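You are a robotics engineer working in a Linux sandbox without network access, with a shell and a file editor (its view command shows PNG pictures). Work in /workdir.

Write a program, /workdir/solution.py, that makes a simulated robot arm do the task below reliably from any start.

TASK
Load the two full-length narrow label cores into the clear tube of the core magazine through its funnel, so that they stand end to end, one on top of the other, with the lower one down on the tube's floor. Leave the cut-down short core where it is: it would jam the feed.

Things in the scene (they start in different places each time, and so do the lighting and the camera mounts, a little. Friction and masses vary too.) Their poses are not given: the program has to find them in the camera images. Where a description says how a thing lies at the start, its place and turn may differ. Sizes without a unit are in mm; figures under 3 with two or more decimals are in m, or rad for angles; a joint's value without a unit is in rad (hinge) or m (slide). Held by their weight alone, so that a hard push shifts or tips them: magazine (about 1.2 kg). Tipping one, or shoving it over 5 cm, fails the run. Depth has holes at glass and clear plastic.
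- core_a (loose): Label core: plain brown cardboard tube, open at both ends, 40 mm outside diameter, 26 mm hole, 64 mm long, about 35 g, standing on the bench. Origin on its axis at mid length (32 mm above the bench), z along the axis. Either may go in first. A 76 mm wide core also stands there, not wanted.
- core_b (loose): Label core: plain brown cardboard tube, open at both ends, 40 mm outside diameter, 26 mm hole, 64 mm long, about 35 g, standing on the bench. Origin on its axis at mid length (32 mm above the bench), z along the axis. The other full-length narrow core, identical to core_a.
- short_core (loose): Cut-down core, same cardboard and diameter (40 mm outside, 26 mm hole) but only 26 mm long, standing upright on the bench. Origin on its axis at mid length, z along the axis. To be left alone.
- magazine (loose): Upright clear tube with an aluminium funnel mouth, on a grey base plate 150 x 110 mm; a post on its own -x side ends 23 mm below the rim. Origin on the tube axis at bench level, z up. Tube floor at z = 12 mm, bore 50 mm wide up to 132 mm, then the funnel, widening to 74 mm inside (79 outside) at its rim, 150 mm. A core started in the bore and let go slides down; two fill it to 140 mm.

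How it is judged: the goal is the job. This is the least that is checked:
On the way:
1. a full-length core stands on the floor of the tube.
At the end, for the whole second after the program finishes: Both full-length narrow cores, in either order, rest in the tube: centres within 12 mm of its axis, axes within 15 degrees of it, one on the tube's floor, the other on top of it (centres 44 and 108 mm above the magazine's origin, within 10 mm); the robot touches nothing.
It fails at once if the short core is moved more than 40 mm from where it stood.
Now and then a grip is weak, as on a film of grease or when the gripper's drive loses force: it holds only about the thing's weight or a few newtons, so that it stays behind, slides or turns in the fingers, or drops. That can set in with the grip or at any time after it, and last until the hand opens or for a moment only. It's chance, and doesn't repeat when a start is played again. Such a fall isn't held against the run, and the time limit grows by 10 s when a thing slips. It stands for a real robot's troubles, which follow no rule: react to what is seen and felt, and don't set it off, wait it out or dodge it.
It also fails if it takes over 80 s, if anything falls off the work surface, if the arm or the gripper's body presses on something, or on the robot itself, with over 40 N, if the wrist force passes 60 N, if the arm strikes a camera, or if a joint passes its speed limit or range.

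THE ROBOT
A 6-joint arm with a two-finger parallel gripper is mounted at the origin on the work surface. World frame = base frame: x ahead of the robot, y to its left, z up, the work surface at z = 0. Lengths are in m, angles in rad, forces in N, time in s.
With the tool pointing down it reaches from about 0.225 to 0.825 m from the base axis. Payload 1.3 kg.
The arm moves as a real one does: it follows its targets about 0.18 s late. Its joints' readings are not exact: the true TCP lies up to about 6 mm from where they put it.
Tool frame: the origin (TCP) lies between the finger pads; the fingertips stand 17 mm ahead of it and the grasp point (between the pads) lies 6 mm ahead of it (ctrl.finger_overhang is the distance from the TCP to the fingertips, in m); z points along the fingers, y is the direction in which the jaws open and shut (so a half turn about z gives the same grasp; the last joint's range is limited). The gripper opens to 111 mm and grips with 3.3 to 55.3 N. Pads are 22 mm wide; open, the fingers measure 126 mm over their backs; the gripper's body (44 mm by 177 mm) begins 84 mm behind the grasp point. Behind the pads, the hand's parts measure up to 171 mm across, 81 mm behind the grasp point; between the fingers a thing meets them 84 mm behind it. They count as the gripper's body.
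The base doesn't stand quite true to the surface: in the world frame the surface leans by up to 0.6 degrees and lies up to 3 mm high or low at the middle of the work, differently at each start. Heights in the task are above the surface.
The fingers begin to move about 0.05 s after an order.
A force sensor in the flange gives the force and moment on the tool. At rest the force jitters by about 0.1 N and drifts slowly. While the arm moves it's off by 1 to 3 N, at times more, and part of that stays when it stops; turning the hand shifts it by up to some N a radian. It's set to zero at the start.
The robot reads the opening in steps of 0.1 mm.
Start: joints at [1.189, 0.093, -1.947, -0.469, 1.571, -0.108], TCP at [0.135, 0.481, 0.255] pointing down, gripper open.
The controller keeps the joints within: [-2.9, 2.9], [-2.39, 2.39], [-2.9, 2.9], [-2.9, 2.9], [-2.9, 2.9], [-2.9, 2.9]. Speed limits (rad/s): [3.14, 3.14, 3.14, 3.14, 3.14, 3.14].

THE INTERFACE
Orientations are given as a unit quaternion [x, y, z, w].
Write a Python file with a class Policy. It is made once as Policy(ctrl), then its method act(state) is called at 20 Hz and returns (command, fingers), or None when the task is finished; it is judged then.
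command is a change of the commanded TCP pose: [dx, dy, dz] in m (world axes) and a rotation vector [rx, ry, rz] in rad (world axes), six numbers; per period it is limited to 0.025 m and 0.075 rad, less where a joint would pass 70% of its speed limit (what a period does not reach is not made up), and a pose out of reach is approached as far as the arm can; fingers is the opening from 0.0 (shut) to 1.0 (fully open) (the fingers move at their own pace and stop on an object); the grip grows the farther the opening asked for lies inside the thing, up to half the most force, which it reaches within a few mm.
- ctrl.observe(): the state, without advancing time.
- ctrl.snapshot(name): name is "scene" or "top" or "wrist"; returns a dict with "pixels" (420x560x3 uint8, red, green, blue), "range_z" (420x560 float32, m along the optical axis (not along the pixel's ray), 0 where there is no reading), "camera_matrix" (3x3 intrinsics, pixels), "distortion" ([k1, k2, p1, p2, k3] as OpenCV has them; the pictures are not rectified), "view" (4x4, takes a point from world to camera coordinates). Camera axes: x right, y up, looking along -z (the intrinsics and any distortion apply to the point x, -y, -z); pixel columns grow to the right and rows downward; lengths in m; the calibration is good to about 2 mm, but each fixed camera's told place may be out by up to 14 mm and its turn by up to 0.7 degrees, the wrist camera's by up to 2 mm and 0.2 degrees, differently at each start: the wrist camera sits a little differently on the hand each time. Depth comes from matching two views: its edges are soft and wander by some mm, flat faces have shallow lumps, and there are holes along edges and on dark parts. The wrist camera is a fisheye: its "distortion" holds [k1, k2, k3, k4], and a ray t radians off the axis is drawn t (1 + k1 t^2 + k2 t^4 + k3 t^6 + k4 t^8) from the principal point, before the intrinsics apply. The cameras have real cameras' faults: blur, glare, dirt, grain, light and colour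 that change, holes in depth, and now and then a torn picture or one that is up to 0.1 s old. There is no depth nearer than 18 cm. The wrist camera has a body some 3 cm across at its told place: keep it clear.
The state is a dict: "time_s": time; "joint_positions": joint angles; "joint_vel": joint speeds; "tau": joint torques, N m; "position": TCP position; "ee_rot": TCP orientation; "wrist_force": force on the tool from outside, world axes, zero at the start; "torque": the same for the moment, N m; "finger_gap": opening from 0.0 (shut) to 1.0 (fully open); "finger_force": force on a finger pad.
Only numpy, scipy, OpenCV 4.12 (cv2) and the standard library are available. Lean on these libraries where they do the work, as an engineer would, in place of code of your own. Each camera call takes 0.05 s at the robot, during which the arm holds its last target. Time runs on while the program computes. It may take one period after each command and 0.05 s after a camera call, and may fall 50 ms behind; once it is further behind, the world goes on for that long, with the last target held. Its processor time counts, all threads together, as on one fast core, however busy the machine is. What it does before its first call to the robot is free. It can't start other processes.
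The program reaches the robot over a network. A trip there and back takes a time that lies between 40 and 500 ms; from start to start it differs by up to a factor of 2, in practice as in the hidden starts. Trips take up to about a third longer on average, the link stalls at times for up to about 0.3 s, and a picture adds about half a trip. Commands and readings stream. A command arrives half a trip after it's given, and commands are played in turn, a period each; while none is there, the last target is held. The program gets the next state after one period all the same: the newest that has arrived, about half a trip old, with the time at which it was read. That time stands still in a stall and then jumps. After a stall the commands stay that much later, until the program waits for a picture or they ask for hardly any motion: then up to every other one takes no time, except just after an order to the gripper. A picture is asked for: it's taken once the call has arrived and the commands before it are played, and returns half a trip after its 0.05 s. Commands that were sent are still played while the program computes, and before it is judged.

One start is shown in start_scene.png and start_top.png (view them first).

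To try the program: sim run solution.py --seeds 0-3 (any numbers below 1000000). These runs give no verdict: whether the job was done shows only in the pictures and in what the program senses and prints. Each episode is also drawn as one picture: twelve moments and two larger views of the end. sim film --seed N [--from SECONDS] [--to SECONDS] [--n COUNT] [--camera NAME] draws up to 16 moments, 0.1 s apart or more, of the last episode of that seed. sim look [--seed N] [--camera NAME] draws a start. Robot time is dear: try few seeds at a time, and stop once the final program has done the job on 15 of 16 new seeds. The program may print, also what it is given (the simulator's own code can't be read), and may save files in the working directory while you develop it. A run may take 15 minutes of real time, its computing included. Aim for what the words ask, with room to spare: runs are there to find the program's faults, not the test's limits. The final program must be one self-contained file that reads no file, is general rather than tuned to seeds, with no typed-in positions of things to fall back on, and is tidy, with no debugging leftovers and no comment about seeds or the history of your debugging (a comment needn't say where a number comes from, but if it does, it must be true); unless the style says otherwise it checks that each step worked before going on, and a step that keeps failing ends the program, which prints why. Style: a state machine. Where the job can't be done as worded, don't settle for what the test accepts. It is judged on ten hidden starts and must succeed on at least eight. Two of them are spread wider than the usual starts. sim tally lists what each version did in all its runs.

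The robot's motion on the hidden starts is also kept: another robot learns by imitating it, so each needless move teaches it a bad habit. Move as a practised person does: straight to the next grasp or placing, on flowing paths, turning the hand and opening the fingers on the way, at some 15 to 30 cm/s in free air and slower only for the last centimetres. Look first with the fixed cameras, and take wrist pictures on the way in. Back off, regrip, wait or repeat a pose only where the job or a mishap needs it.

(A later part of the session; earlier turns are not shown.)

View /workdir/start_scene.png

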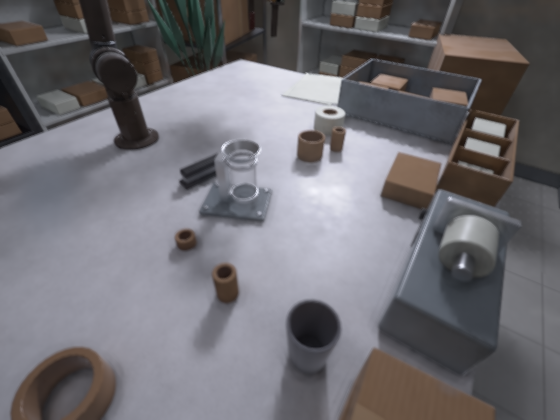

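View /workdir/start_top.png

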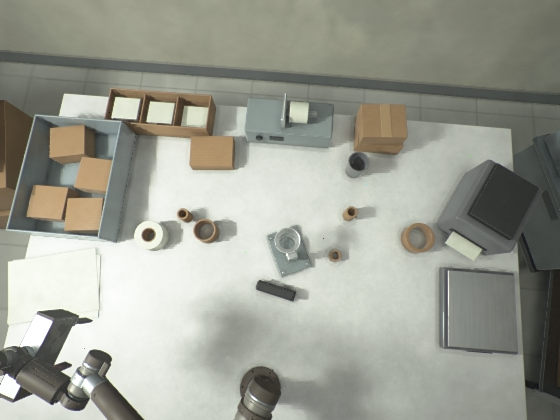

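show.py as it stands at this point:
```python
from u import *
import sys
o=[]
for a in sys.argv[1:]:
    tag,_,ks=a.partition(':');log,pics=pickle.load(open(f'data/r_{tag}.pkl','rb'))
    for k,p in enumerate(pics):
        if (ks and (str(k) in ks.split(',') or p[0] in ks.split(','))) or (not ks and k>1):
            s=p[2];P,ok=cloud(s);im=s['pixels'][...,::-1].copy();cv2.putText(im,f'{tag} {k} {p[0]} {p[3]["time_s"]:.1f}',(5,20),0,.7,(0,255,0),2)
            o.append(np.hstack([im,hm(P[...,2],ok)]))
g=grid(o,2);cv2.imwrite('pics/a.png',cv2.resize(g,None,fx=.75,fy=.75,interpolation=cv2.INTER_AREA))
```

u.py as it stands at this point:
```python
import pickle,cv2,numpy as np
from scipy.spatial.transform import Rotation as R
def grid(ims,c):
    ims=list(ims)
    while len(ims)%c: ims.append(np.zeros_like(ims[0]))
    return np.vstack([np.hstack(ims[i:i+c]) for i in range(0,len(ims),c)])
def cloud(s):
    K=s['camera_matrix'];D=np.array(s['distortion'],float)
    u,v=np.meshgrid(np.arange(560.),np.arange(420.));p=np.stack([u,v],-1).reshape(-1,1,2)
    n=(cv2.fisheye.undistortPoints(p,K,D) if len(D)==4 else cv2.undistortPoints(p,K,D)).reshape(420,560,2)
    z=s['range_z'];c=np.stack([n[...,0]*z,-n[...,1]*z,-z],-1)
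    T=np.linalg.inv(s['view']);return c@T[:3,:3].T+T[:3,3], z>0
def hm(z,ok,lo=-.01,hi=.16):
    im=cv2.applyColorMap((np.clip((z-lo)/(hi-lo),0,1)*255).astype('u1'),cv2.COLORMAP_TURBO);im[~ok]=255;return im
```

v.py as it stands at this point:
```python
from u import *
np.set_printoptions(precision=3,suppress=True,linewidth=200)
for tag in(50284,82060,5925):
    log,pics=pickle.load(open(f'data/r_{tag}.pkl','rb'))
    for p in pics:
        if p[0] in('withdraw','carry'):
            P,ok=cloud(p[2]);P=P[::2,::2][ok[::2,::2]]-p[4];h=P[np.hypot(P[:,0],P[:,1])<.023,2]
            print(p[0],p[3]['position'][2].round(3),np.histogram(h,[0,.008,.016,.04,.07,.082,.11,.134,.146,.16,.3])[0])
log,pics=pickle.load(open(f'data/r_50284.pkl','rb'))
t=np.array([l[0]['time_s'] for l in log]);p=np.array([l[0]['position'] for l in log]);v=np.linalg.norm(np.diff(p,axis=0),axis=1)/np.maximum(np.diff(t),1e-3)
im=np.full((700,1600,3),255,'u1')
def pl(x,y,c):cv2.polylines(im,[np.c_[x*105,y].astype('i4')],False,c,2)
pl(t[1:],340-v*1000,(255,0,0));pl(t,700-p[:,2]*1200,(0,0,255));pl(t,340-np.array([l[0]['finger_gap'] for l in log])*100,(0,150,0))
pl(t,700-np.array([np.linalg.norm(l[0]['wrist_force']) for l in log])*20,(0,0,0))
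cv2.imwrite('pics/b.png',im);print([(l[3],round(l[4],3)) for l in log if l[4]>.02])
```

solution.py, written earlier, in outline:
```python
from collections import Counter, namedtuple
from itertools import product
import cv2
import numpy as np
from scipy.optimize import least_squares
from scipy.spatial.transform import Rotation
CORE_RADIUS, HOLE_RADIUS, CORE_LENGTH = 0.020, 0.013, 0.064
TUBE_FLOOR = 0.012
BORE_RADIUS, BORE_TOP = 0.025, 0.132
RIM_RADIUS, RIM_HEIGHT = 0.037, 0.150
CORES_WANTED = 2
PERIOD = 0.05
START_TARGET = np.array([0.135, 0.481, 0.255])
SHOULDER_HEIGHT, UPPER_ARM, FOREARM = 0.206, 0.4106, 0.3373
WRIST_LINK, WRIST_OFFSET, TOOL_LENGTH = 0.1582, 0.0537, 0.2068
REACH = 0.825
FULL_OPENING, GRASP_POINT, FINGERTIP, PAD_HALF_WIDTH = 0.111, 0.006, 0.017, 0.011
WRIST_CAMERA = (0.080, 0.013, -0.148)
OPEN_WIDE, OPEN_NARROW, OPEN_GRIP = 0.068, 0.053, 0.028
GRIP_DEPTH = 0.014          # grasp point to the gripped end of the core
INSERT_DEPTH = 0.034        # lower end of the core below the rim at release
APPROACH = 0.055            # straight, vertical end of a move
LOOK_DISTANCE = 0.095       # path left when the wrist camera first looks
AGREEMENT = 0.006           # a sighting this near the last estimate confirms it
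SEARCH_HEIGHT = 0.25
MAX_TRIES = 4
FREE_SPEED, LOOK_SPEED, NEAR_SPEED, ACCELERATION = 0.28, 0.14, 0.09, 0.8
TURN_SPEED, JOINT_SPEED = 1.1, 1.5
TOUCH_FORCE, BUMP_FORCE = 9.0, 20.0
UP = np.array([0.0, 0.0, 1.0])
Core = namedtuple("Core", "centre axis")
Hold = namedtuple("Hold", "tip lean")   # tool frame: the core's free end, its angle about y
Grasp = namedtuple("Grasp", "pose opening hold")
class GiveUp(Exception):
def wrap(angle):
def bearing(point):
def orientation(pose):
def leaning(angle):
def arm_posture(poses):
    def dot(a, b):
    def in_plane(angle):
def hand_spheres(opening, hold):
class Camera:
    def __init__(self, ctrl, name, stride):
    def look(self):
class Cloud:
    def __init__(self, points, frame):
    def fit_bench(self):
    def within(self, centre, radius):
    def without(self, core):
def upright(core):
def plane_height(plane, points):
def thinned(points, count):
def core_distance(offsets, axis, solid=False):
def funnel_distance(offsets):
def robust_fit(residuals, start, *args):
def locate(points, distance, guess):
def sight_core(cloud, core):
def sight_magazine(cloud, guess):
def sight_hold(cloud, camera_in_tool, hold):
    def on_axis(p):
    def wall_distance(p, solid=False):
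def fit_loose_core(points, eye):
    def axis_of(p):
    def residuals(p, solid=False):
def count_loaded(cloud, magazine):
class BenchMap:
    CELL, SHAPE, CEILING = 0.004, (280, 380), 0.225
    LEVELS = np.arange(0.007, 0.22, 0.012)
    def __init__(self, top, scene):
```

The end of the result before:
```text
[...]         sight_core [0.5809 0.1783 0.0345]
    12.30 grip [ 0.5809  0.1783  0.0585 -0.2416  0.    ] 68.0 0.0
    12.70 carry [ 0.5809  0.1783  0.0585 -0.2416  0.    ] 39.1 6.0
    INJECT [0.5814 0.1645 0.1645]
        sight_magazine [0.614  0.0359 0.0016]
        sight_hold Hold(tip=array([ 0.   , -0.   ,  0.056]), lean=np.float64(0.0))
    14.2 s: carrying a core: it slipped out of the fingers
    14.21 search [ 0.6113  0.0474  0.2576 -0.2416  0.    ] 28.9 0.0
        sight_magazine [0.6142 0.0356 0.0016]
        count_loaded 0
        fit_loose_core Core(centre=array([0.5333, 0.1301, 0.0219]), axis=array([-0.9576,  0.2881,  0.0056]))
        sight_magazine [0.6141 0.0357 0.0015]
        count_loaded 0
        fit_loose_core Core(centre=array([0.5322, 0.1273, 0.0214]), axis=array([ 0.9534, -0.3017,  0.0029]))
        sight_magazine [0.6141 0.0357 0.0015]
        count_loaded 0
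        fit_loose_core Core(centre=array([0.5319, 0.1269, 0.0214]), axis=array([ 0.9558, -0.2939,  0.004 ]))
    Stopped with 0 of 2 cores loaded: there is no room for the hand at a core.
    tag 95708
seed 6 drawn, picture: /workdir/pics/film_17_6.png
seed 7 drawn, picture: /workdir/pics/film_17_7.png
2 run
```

```bash
cd /workdir; python3 show.py 95708:3,4,5,6,7,8,9,13,14,16; cp pics/a.png pics/b.png; python3 show.py 77633:4,5,6,9,10,11,13,14
cat > v.py <<'E'
from u import *
import sys
np.set_printoptions(precision=4,suppress=True,linewidth=200)
log,pics=pickle.load(open(f'data/r_{sys.argv[1]}.pkl','rb'))
for l in log:
    st=l[0]
    if any(float(a)<st['time_s']<float(b) for a,b in zip(sys.argv[2::2],sys.argv[3::2])): print(round(st['time_s'],2),l[3],st['position'],l[1],round(st['finger_gap']*111,1),round(st['finger_force'],1),st['wrist_force'].round(1))
E
python3 v.py 95708 4 5.2 12.5 13; python3 v.py 77633 13.5 14.6 15.3 16.1
```

View /workdir/pics/b.png

View /workdir/pics/a.png

```text
4.03 grip [0.5852 0.1813 0.0604] [0.5852 0.1791 0.0586 0.9589 0.    ] 67.4 0.0 [ 0.4 -0.3 -0.5]
4.08 grip [0.5852 0.1816 0.06  ] [0.5852 0.1791 0.0586 0.9589 0.    ] 62.6 0.0 [ 0.1 -0.4  0.2]
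4.31 carry [0.5853 0.1815 0.0596] [0.5852 0.1791 0.0601 0.9589 0.    ] 38.7 27.6 [ 0.2 -1.3  1. ]
4.35 carry [0.5853 0.1813 0.0596] [0.5852 0.1791 0.0625 0.9589 0.    ] 38.7 27.6 [-0.2 -0.9  0.9]
4.41 carry [0.5855 0.1808 0.0596] [0.5852 0.1791 0.0673 0.9589 0.    ] 38.7 27.6 [ 0.  -0.8  1. ]
4.46 carry [0.5856 0.1803 0.0595] [0.5852 0.1791 0.0741 0.9589 0.    ] 38.9 11.6 [ 1.  -0.4  0.5]
4.5 carry [0.5856 0.1801 0.0595] [0.5853 0.179  0.0829 0.9588 0.    ] 38.9 2.9 [ 0.6 -0.3  0.3]
4.56 carry [0.5856 0.1799 0.0595] [0.5853 0.1787 0.0934 0.9575 0.    ] 38.9 1.7 [ 0.2 -0.4  0.9]
4.6 carry [0.5851 0.1795 0.0592] [0.5855 0.1779 0.106  0.9541 0.    ] 38.9 1.7 [ 1.  -0.3  0.6]
4.65 carry [0.5829 0.1785 0.0589] [0.5858 0.1765 0.1196 0.9479 0.    ] 38.9 1.7 [ 0.1 -0.2 -1.9]
4.7 carry [0.5815 0.1779 0.0621] [0.5862 0.1744 0.1332 0.939  0.    ] 38.9 1.7 [ 0.3 -1.3 -0.4]
4.75 carry [0.5808 0.1777 0.0686] [0.5867 0.1716 0.1466 0.9271 0.    ] 38.9 1.7 [-0.1 -0.5 -1.2]
4.81 carry [0.5809 0.1778 0.0786] [0.5874 0.1681 0.1599 0.9122 0.    ] 38.9 1.6 [-0.3  0.6  0.3]
4.85 carry [0.5811 0.1777 0.0869] [0.5883 0.1638 0.1729 0.8942 0.    ] 35.0 0.0 [-0.2 -0.3 -1.7]
4.91 search [0.5816 0.1768 0.0999] [0.5883 0.1638 0.1729 0.8942 0.    ] 30.1 0.0 [ 0.2 -1.1 -1.3]
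4.96 search [0.5823 0.1754 0.1122] [0.5883 0.1638 0.1729 0.8942 0.    ] 28.7 0.0 [ 0.  -0.2  0.8]
5.0 search [0.583  0.1738 0.1228] [0.5883 0.1638 0.1729 0.8942 0.    ] 28.3 0.0 [0.6 0.1 1.6]
5.05 search [0.5839 0.1713 0.1359] [0.5883 0.1638 0.1729 0.8942 0.    ] 28.4 0.0 [-0.5  0.  -0.7]
5.11 search [0.5859 0.1679 0.1501] [0.5883 0.1638 0.1729 0.8942 0.    ] 33.5 0.0 [ 0.7 -0.5  1.2]
5.15 search [0.587  0.1656 0.1574] [0.5883 0.1638 0.1729 0.8942 0.    ] 39.1 0.0 [ 1.1 -2.   0.8]
12.55 grip [0.5813 0.1787 0.0596] [ 0.5809  0.1783  0.0585 -0.2416  0.    ] 61.6 0.0 [-1.4 -3.   0.1]
12.6 grip [0.5813 0.1787 0.0594] [ 0.5809  0.1783  0.0585 -0.2416  0.    ] 54.6 0.0 [-1.  -2.9  0.1]
12.65 grip [0.5813 0.1787 0.0594] [ 0.5809  0.1783  0.0585 -0.2416  0.    ] 47.0 0.0 [-1.1 -2.4  0.6]
12.7 carry [0.5813 0.1785 0.0593] [ 0.5809  0.1783  0.06   -0.2416  0.    ] 39.1 6.0 [-1.1 -3.6  0.5]
12.75 carry [0.5813 0.1785 0.0593] [ 0.5809  0.1783  0.0624 -0.2416  0.    ] 38.7 27.6 [-0.9 -3.   0.8]
12.8 carry [0.5813 0.1785 0.0593] [ 0.5809  0.1783  0.0672 -0.2416  0.    ] 38.7 27.6 [-0.7 -2.9  0.9]
12.84 carry [0.5813 0.1785 0.0593] [ 0.5809  0.1783  0.0738 -0.2416  0.    ] 38.7 27.6 [-0.7 -2.9  1. ]
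12.9 carry [0.5813 0.1785 0.0593] [ 0.5809  0.1782  0.0826 -0.2416  0.    ] 38.7 27.6 [-0.6 -2.9  1. ]
12.95 carry [0.5813 0.1785 0.0593] [ 0.581   0.1779  0.093  -0.2416  0.    ] 38.7 27.6 [-0.7 -2.7  0.9]
12.99 carry [0.5813 0.1785 0.0593] [ 0.5812  0.1771  0.1054 -0.2416  0.    ] 38.7 27.6 [-0.9 -2.9  0.9]
13.53 carry [ 0.5803 -0.1451  0.244 ] [ 0.5812 -0.145   0.2177 -0.3936 -0.7885] 39.6 27.6 [ 1.1 -5.8  1.4]
13.58 carry [ 0.5798 -0.15    0.2436] [ 0.5811 -0.1449  0.2121 -0.3936 -0.7885] 39.6 27.6 [-0.  -8.5  3. ]
13.63 carry [ 0.5819 -0.1469  0.2416] [ 0.5811 -0.1449  0.2069 -0.3936 -0.7885] 39.6 27.6 [ 2.8 -4.5  3.7]
13.68 carry [ 0.582  -0.1466  0.2378] [ 0.5811 -0.1448  0.2022 -0.3936 -0.7885] 39.6 27.6 [ 1.7 -6.6  3. ]
13.73 carry [ 0.5825 -0.1454  0.2319] [ 0.5811 -0.1448  0.1977 -0.3936 -0.7885] 39.6 27.6 [ 2.  -6.3  2.3]
13.78 carry [ 0.5829 -0.1447  0.2265] [ 0.5811 -0.1448  0.1932 -0.3936 -0.7885] 39.6 27.6 [ 1.3 -6.3  3.6]
13.83 carry [ 0.583  -0.1444  0.2211] [ 0.5811 -0.1448  0.1887 -0.3936 -0.7885] 39.6 27.6 [ 1.6 -6.7  3.2]
13.88 carry [ 0.5831 -0.1441  0.2168] [ 0.5811 -0.1448  0.1843 -0.3936 -0.7885] 39.6 27.6 [ 1.4 -7.   3.4]
13.93 carry [ 0.5832 -0.1441  0.2118] [ 0.5811 -0.1448  0.18   -0.3936 -0.7885] 39.6 27.6 [ 0.9 -6.4  1.7]
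13.98 carry [ 0.5832 -0.1441  0.2063] [ 0.5811 -0.1448  0.1777 -0.3936 -0.7885] 39.6 27.6 [ 1.1 -4.5  2.5]
14.03 carry [ 0.5831 -0.1445  0.2016] [ 0.5811 -0.1448  0.176  -0.3936 -0.7885] 39.6 27.6 [ 1.  -6.5  3.1]
14.08 carry [ 0.5827 -0.145   0.1964] [ 0.5811 -0.1448  0.176  -0.3936 -0.7885] 39.6 27.6 [ 0.6 -6.   1.7]
14.13 carry [ 0.5818 -0.1467  0.1919] [ 0.5811 -0.1448  0.176  -0.3936 -0.7885] 39.6 27.6 [-2.  -5.2  5.4]
14.18 carry [ 0.5815 -0.1479  0.1891] [ 0.5811 -0.1448  0.176  -0.3936 -0.7885] 39.6 27.7 [-2.5 -4.2  8.3]
14.23 carry [ 0.582  -0.1481  0.1884] [ 0.5811 -0.1448  0.1776 -0.3936 -0.7885] 39.6 27.7 [-2.3 -5.  11.1]
14.28 carry [ 0.5817 -0.1475  0.1835] [ 0.5811 -0.1448  0.1798 -0.3936 -0.7885] 39.6 27.6 [ 1.8 -6.2  2.2]
14.33 carry [ 0.5811 -0.145   0.1769] [ 0.5811 -0.1448  0.1843 -0.3936 -0.7885] 39.6 27.6 [ 1.9 -4.7 -2.8]
14.38 carry [ 0.5811 -0.1461  0.1779] [ 0.5811 -0.1448  0.1906 -0.3936 -0.7885] 39.6 27.6 [ 1.2 -6.7  3.2]
14.43 carry [ 0.5809 -0.1462  0.1776] [ 0.5811 -0.1448  0.1988 -0.3936 -0.7885] 39.6 27.6 [ 0.7 -5.3  1.9]
14.47 carry [ 0.5812 -0.1455  0.1775] [ 0.5811 -0.1448  0.2083 -0.3936 -0.7885] 39.6 27.6 [ 1.6 -6.5  2.2]
14.53 carry [ 0.5811 -0.1456  0.1774] [ 0.5811 -0.1448  0.2165 -0.3936 -0.7885] 39.6 27.6 [ 1.3 -6.4  2.8]
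14.58 carry [ 0.5807 -0.1453  0.1791] [ 0.5811 -0.1448  0.2228 -0.3936 -0.7885] 39.6 27.6 [ 1.7 -5.6  1.5]
15.32 carry [ 0.5822 -0.1445  0.2225] [ 0.5818 -0.1452  0.1927 -0.3936 -0.7885] 39.6 27.6 [ 1.2 -5.4  2.5]
15.38 carry [ 0.5828 -0.1448  0.2183] [ 0.5818 -0.1452  0.1883 -0.3936 -0.7885] 39.6 27.6 [ 2.  -4.7  3. ]
15.43 carry [ 0.5834 -0.145   0.2138] [ 0.5818 -0.1452  0.184  -0.3936 -0.7885] 39.6 27.6 [ 1.7 -5.1  3. ]
15.47 carry [ 0.5839 -0.1451  0.2089] [ 0.5818 -0.1452  0.1798 -0.3936 -0.7885] 39.6 27.6 [ 0.6 -5.6  2.7]
15.52 carry [ 0.5838 -0.1452  0.2047] [ 0.5818 -0.1452  0.1776 -0.3936 -0.7885] 39.6 27.6 [ 0.7 -7.   4. ]
15.57 carry [ 0.5836 -0.145   0.1985] [ 0.5818 -0.1452  0.176  -0.3936 -0.7885] 39.6 27.6 [ 0.4 -5.6  2.2]
15.62 carry [ 0.5833 -0.145   0.1934] [ 0.5818 -0.1452  0.176  -0.3936 -0.7885] 39.6 27.6 [ 1.2 -5.5  3.2]
15.68 carry [ 0.5825 -0.1466  0.1893] [ 0.5818 -0.1452  0.176  -0.3936 -0.7885] 39.6 27.6 [ 1.6 -6.7  3. ]
15.72 carry [ 0.5821 -0.1471  0.1847] [ 0.5818 -0.1452  0.176  -0.3936 -0.7885] 39.6 27.6 [ 1.3 -5.   2.7]
15.78 carry [ 0.582  -0.1462  0.1809] [ 0.5818 -0.1452  0.176  -0.3936 -0.7885] 39.6 27.6 [ 1.6 -6.   2.4]
15.82 carry [ 0.582  -0.1463  0.1792] [ 0.5818 -0.1452  0.176  -0.3936 -0.7885] 39.6 27.6 [ 2.  -6.4  2.5]
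15.88 release [ 0.5819 -0.1464  0.1781] [ 0.5818 -0.1452  0.176  -0.3936 -0.7885] 39.6 27.6 [ 1.3 -6.3  2.5]
15.93 release [ 0.5819 -0.1464  0.1774] [ 0.5818 -0.1452  0.176  -0.3936 -0.7885] 39.6 27.6 [ 1.1 -6.2  2.1]
15.97 release [ 0.5819 -0.1464  0.1771] [ 0.5818 -0.1452  0.176  -0.3936 -0.7885] 39.6 27.6 [ 1.1 -6.2  2.7]
16.02 withdraw [ 0.582  -0.146   0.1771] [ 0.5818 -0.1452  0.178  -0.3936 -0.7885] 42.2 0.0 [ 1.1 -6.4  3.4]
16.07 withdraw [ 0.5822 -0.1454  0.1772] [ 0.5818 -0.1452  0.1801 -0.3936 -0.7885] 48.0 0.0 [ 0.4 -5.9  3.5]
```

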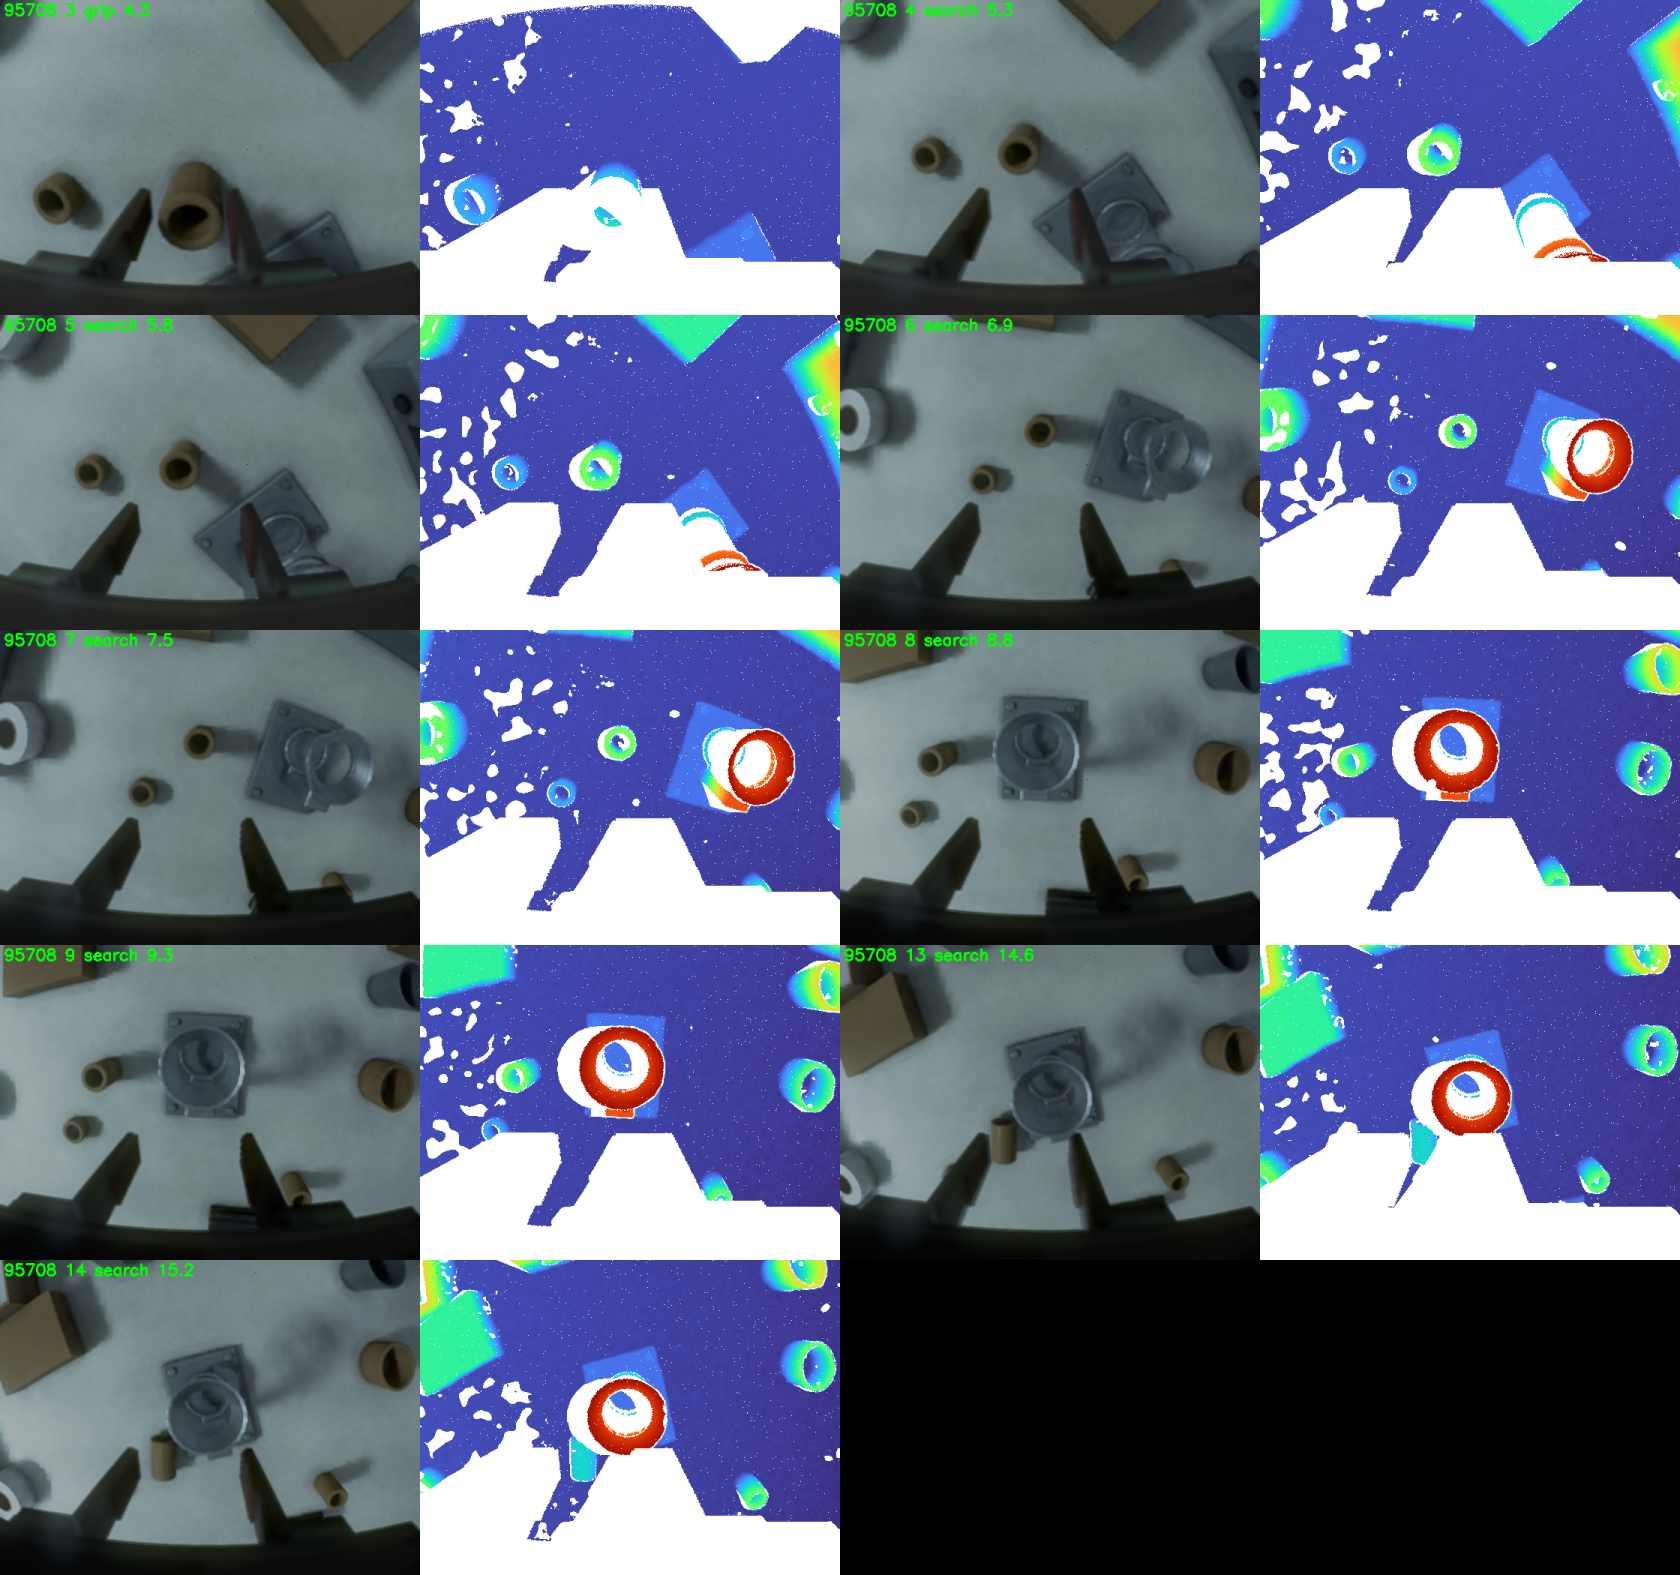

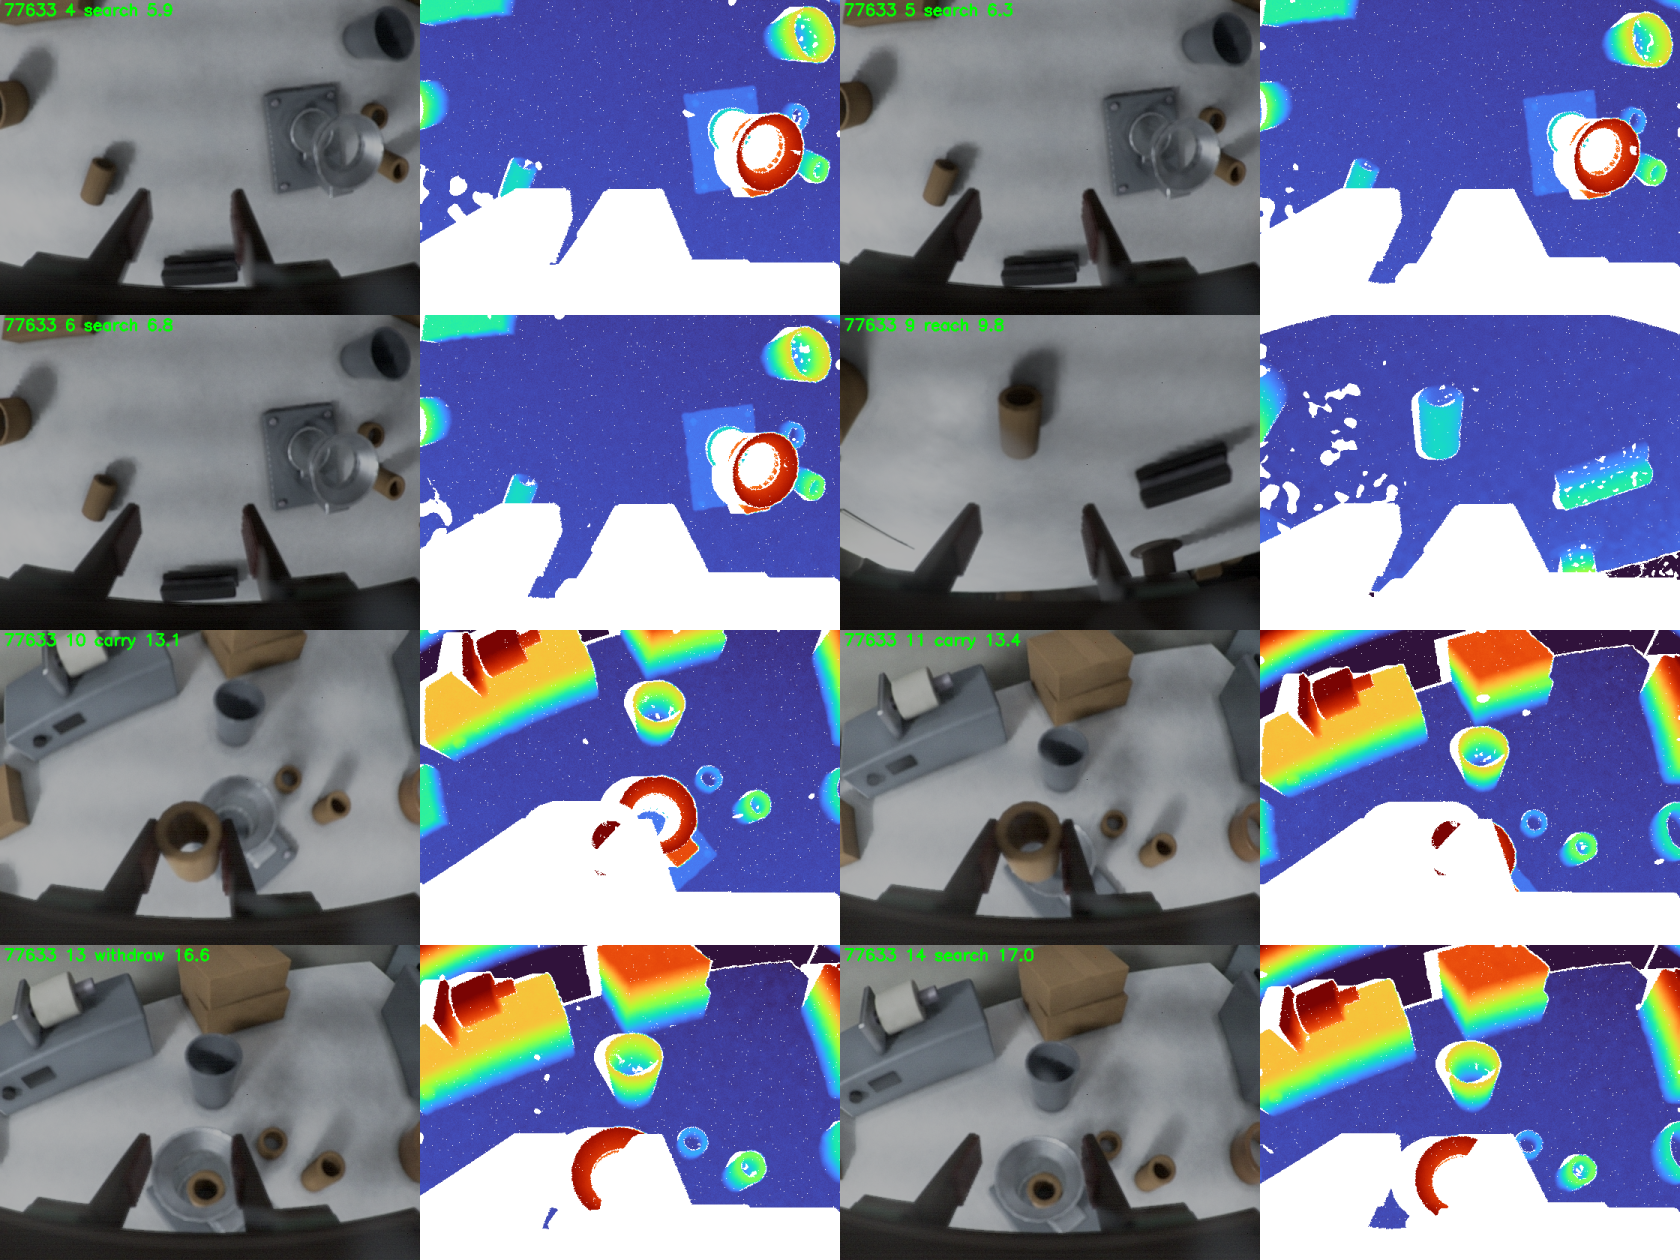

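```bash
cd /workdir; cat > off3.py <<'E'
import pickle,numpy as np,time,glob,sys
from solution import *
import solution as S
from u import hm
np.set_printoptions(precision=4,suppress=True,linewidth=200)
class C:
    def __init__(s,d):s.d=d
    def snapshot(s,n):return s.d[n]
log,pics=pickle.load(open(f'data/r_{sys.argv[1]}.pkl','rb'));d={'top':pics[0][2],'scene':pics[1][2],'wrist':pics[2][2]}
p=Policy(C(d));p.act(log[0][0]);p.aim_at_core();k=int(sys.argv[2]);d['wrist']=pics[k][2];cl=p.cameras['wrist'].look();p.magazine=pics[k][4]
b=p.bench
th=b.new_things(cl,p.waiting,p.magazine);print([(x.mean(0),len(x)) for x in th])
core=[c for c in (fit_loose_core(x,cl.frame[:3,3]) for x in th) if c][0];print(core)
b.set_obstacles(p.waiting,cl.without(core))
g=np.maximum(b.scenery(p.waiting),b.smoothed(b.rasterise(cl.without(core))));i,j=b.cells(core.centre)
for t in(-.032,.032):b.stamp(g,core.centre+t*core.axis,.004,.1)
cv2.imwrite('pics/a.png',cv2.resize(hm(g,g>.007)[i-45:i+45,j-45:j+45][::-1,::-1],None,fx=8,fy=8,interpolation=0))
pc=S.pose_costs
def f(bench,poses,now,opening,outward):
    fe=arm_posture(poses)[2]
    for q,c,e in zip(poses,bench.clearance(poses,opening),fe):print(opening,q,e,round(c,4))
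    return pc(bench,poses,now,opening,outward)
S.pose_costs=f
print(plan_grasp(b,core,log[pics[k][1]-1][1],0))
E
python3 off3.py 95708 15
```

View /workdir/pics/a.png

```text
[(array([0.5327, 0.1261, 0.0379]), 376)]
Core(centre=array([0.5319, 0.1269, 0.0214]), axis=array([ 0.9558, -0.2939,  0.004 ]))
0.068 [ 0.5532  0.1203  0.0277  2.8433 -0.7834] False -0.1
0.068 [ 0.5532  0.1203  0.0347  2.8433 -0.7834] False -0.1
0.068 [ 0.552   0.1207  0.0286  2.8433 -0.5223] False -0.1
0.068 [ 0.552   0.1207  0.0356  2.8433 -0.5223] False -0.1
0.068 [ 0.5532  0.1203  0.0277 -0.2983  0.7834] True -0.0102
0.068 [ 0.5532  0.1203  0.0347 -0.2983  0.7834] True -0.0102
0.068 [ 0.552   0.1207  0.0286 -0.2983  0.5223] True -0.0102
0.068 [ 0.552   0.1207  0.0356 -0.2983  0.5223] True -0.0102
0.068 [ 0.5106  0.1334  0.0275 -0.2983 -0.7874] False -0.1
0.068 [ 0.5106  0.1334  0.0345 -0.2983 -0.7874] False -0.1
0.068 [ 0.5118  0.133   0.0285 -0.2983 -0.5249] False -0.1
0.068 [ 0.5118  0.133   0.0355 -0.2983 -0.5249] False -0.1
0.068 [0.5106 0.1334 0.0275 2.8433 0.7874] False -0.1
0.068 [0.5106 0.1334 0.0345 2.8433 0.7874] False -0.1
0.068 [0.5118 0.133  0.0285 2.8433 0.5249] False -0.1
0.068 [0.5118 0.133  0.0355 2.8433 0.5249] False -0.1
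0.053 [ 0.5532  0.1203  0.0277  2.8433 -0.7834] False -0.1
0.053 [ 0.5532  0.1203  0.0347  2.8433 -0.7834] False -0.1
0.053 [ 0.552   0.1207  0.0286  2.8433 -0.5223] False -0.1
0.053 [ 0.552   0.1207  0.0356  2.8433 -0.5223] False -0.1
0.053 [ 0.5532  0.1203  0.0277 -0.2983  0.7834] True -0.0102
0.053 [ 0.5532  0.1203  0.0347 -0.2983  0.7834] True -0.0102
0.053 [ 0.552   0.1207  0.0286 -0.2983  0.5223] True -0.0102
0.053 [ 0.552   0.1207  0.0356 -0.2983  0.5223] True -0.0102
0.053 [ 0.5106  0.1334  0.0275 -0.2983 -0.7874] False -0.1
0.053 [ 0.5106  0.1334  0.0345 -0.2983 -0.7874] False -0.1
0.053 [ 0.5118  0.133   0.0285 -0.2983 -0.5249] False -0.1
0.053 [ 0.5118  0.133   0.0355 -0.2983 -0.5249] False -0.1
0.053 [0.5106 0.1334 0.0275 2.8433 0.7874] False -0.1
0.053 [0.5106 0.1334 0.0345 2.8433 0.7874] False -0.1
0.053 [0.5118 0.133  0.0285 2.8433 0.5249] False -0.1
0.053 [0.5118 0.133  0.0355 2.8433 0.5249] False -0.1
None
```

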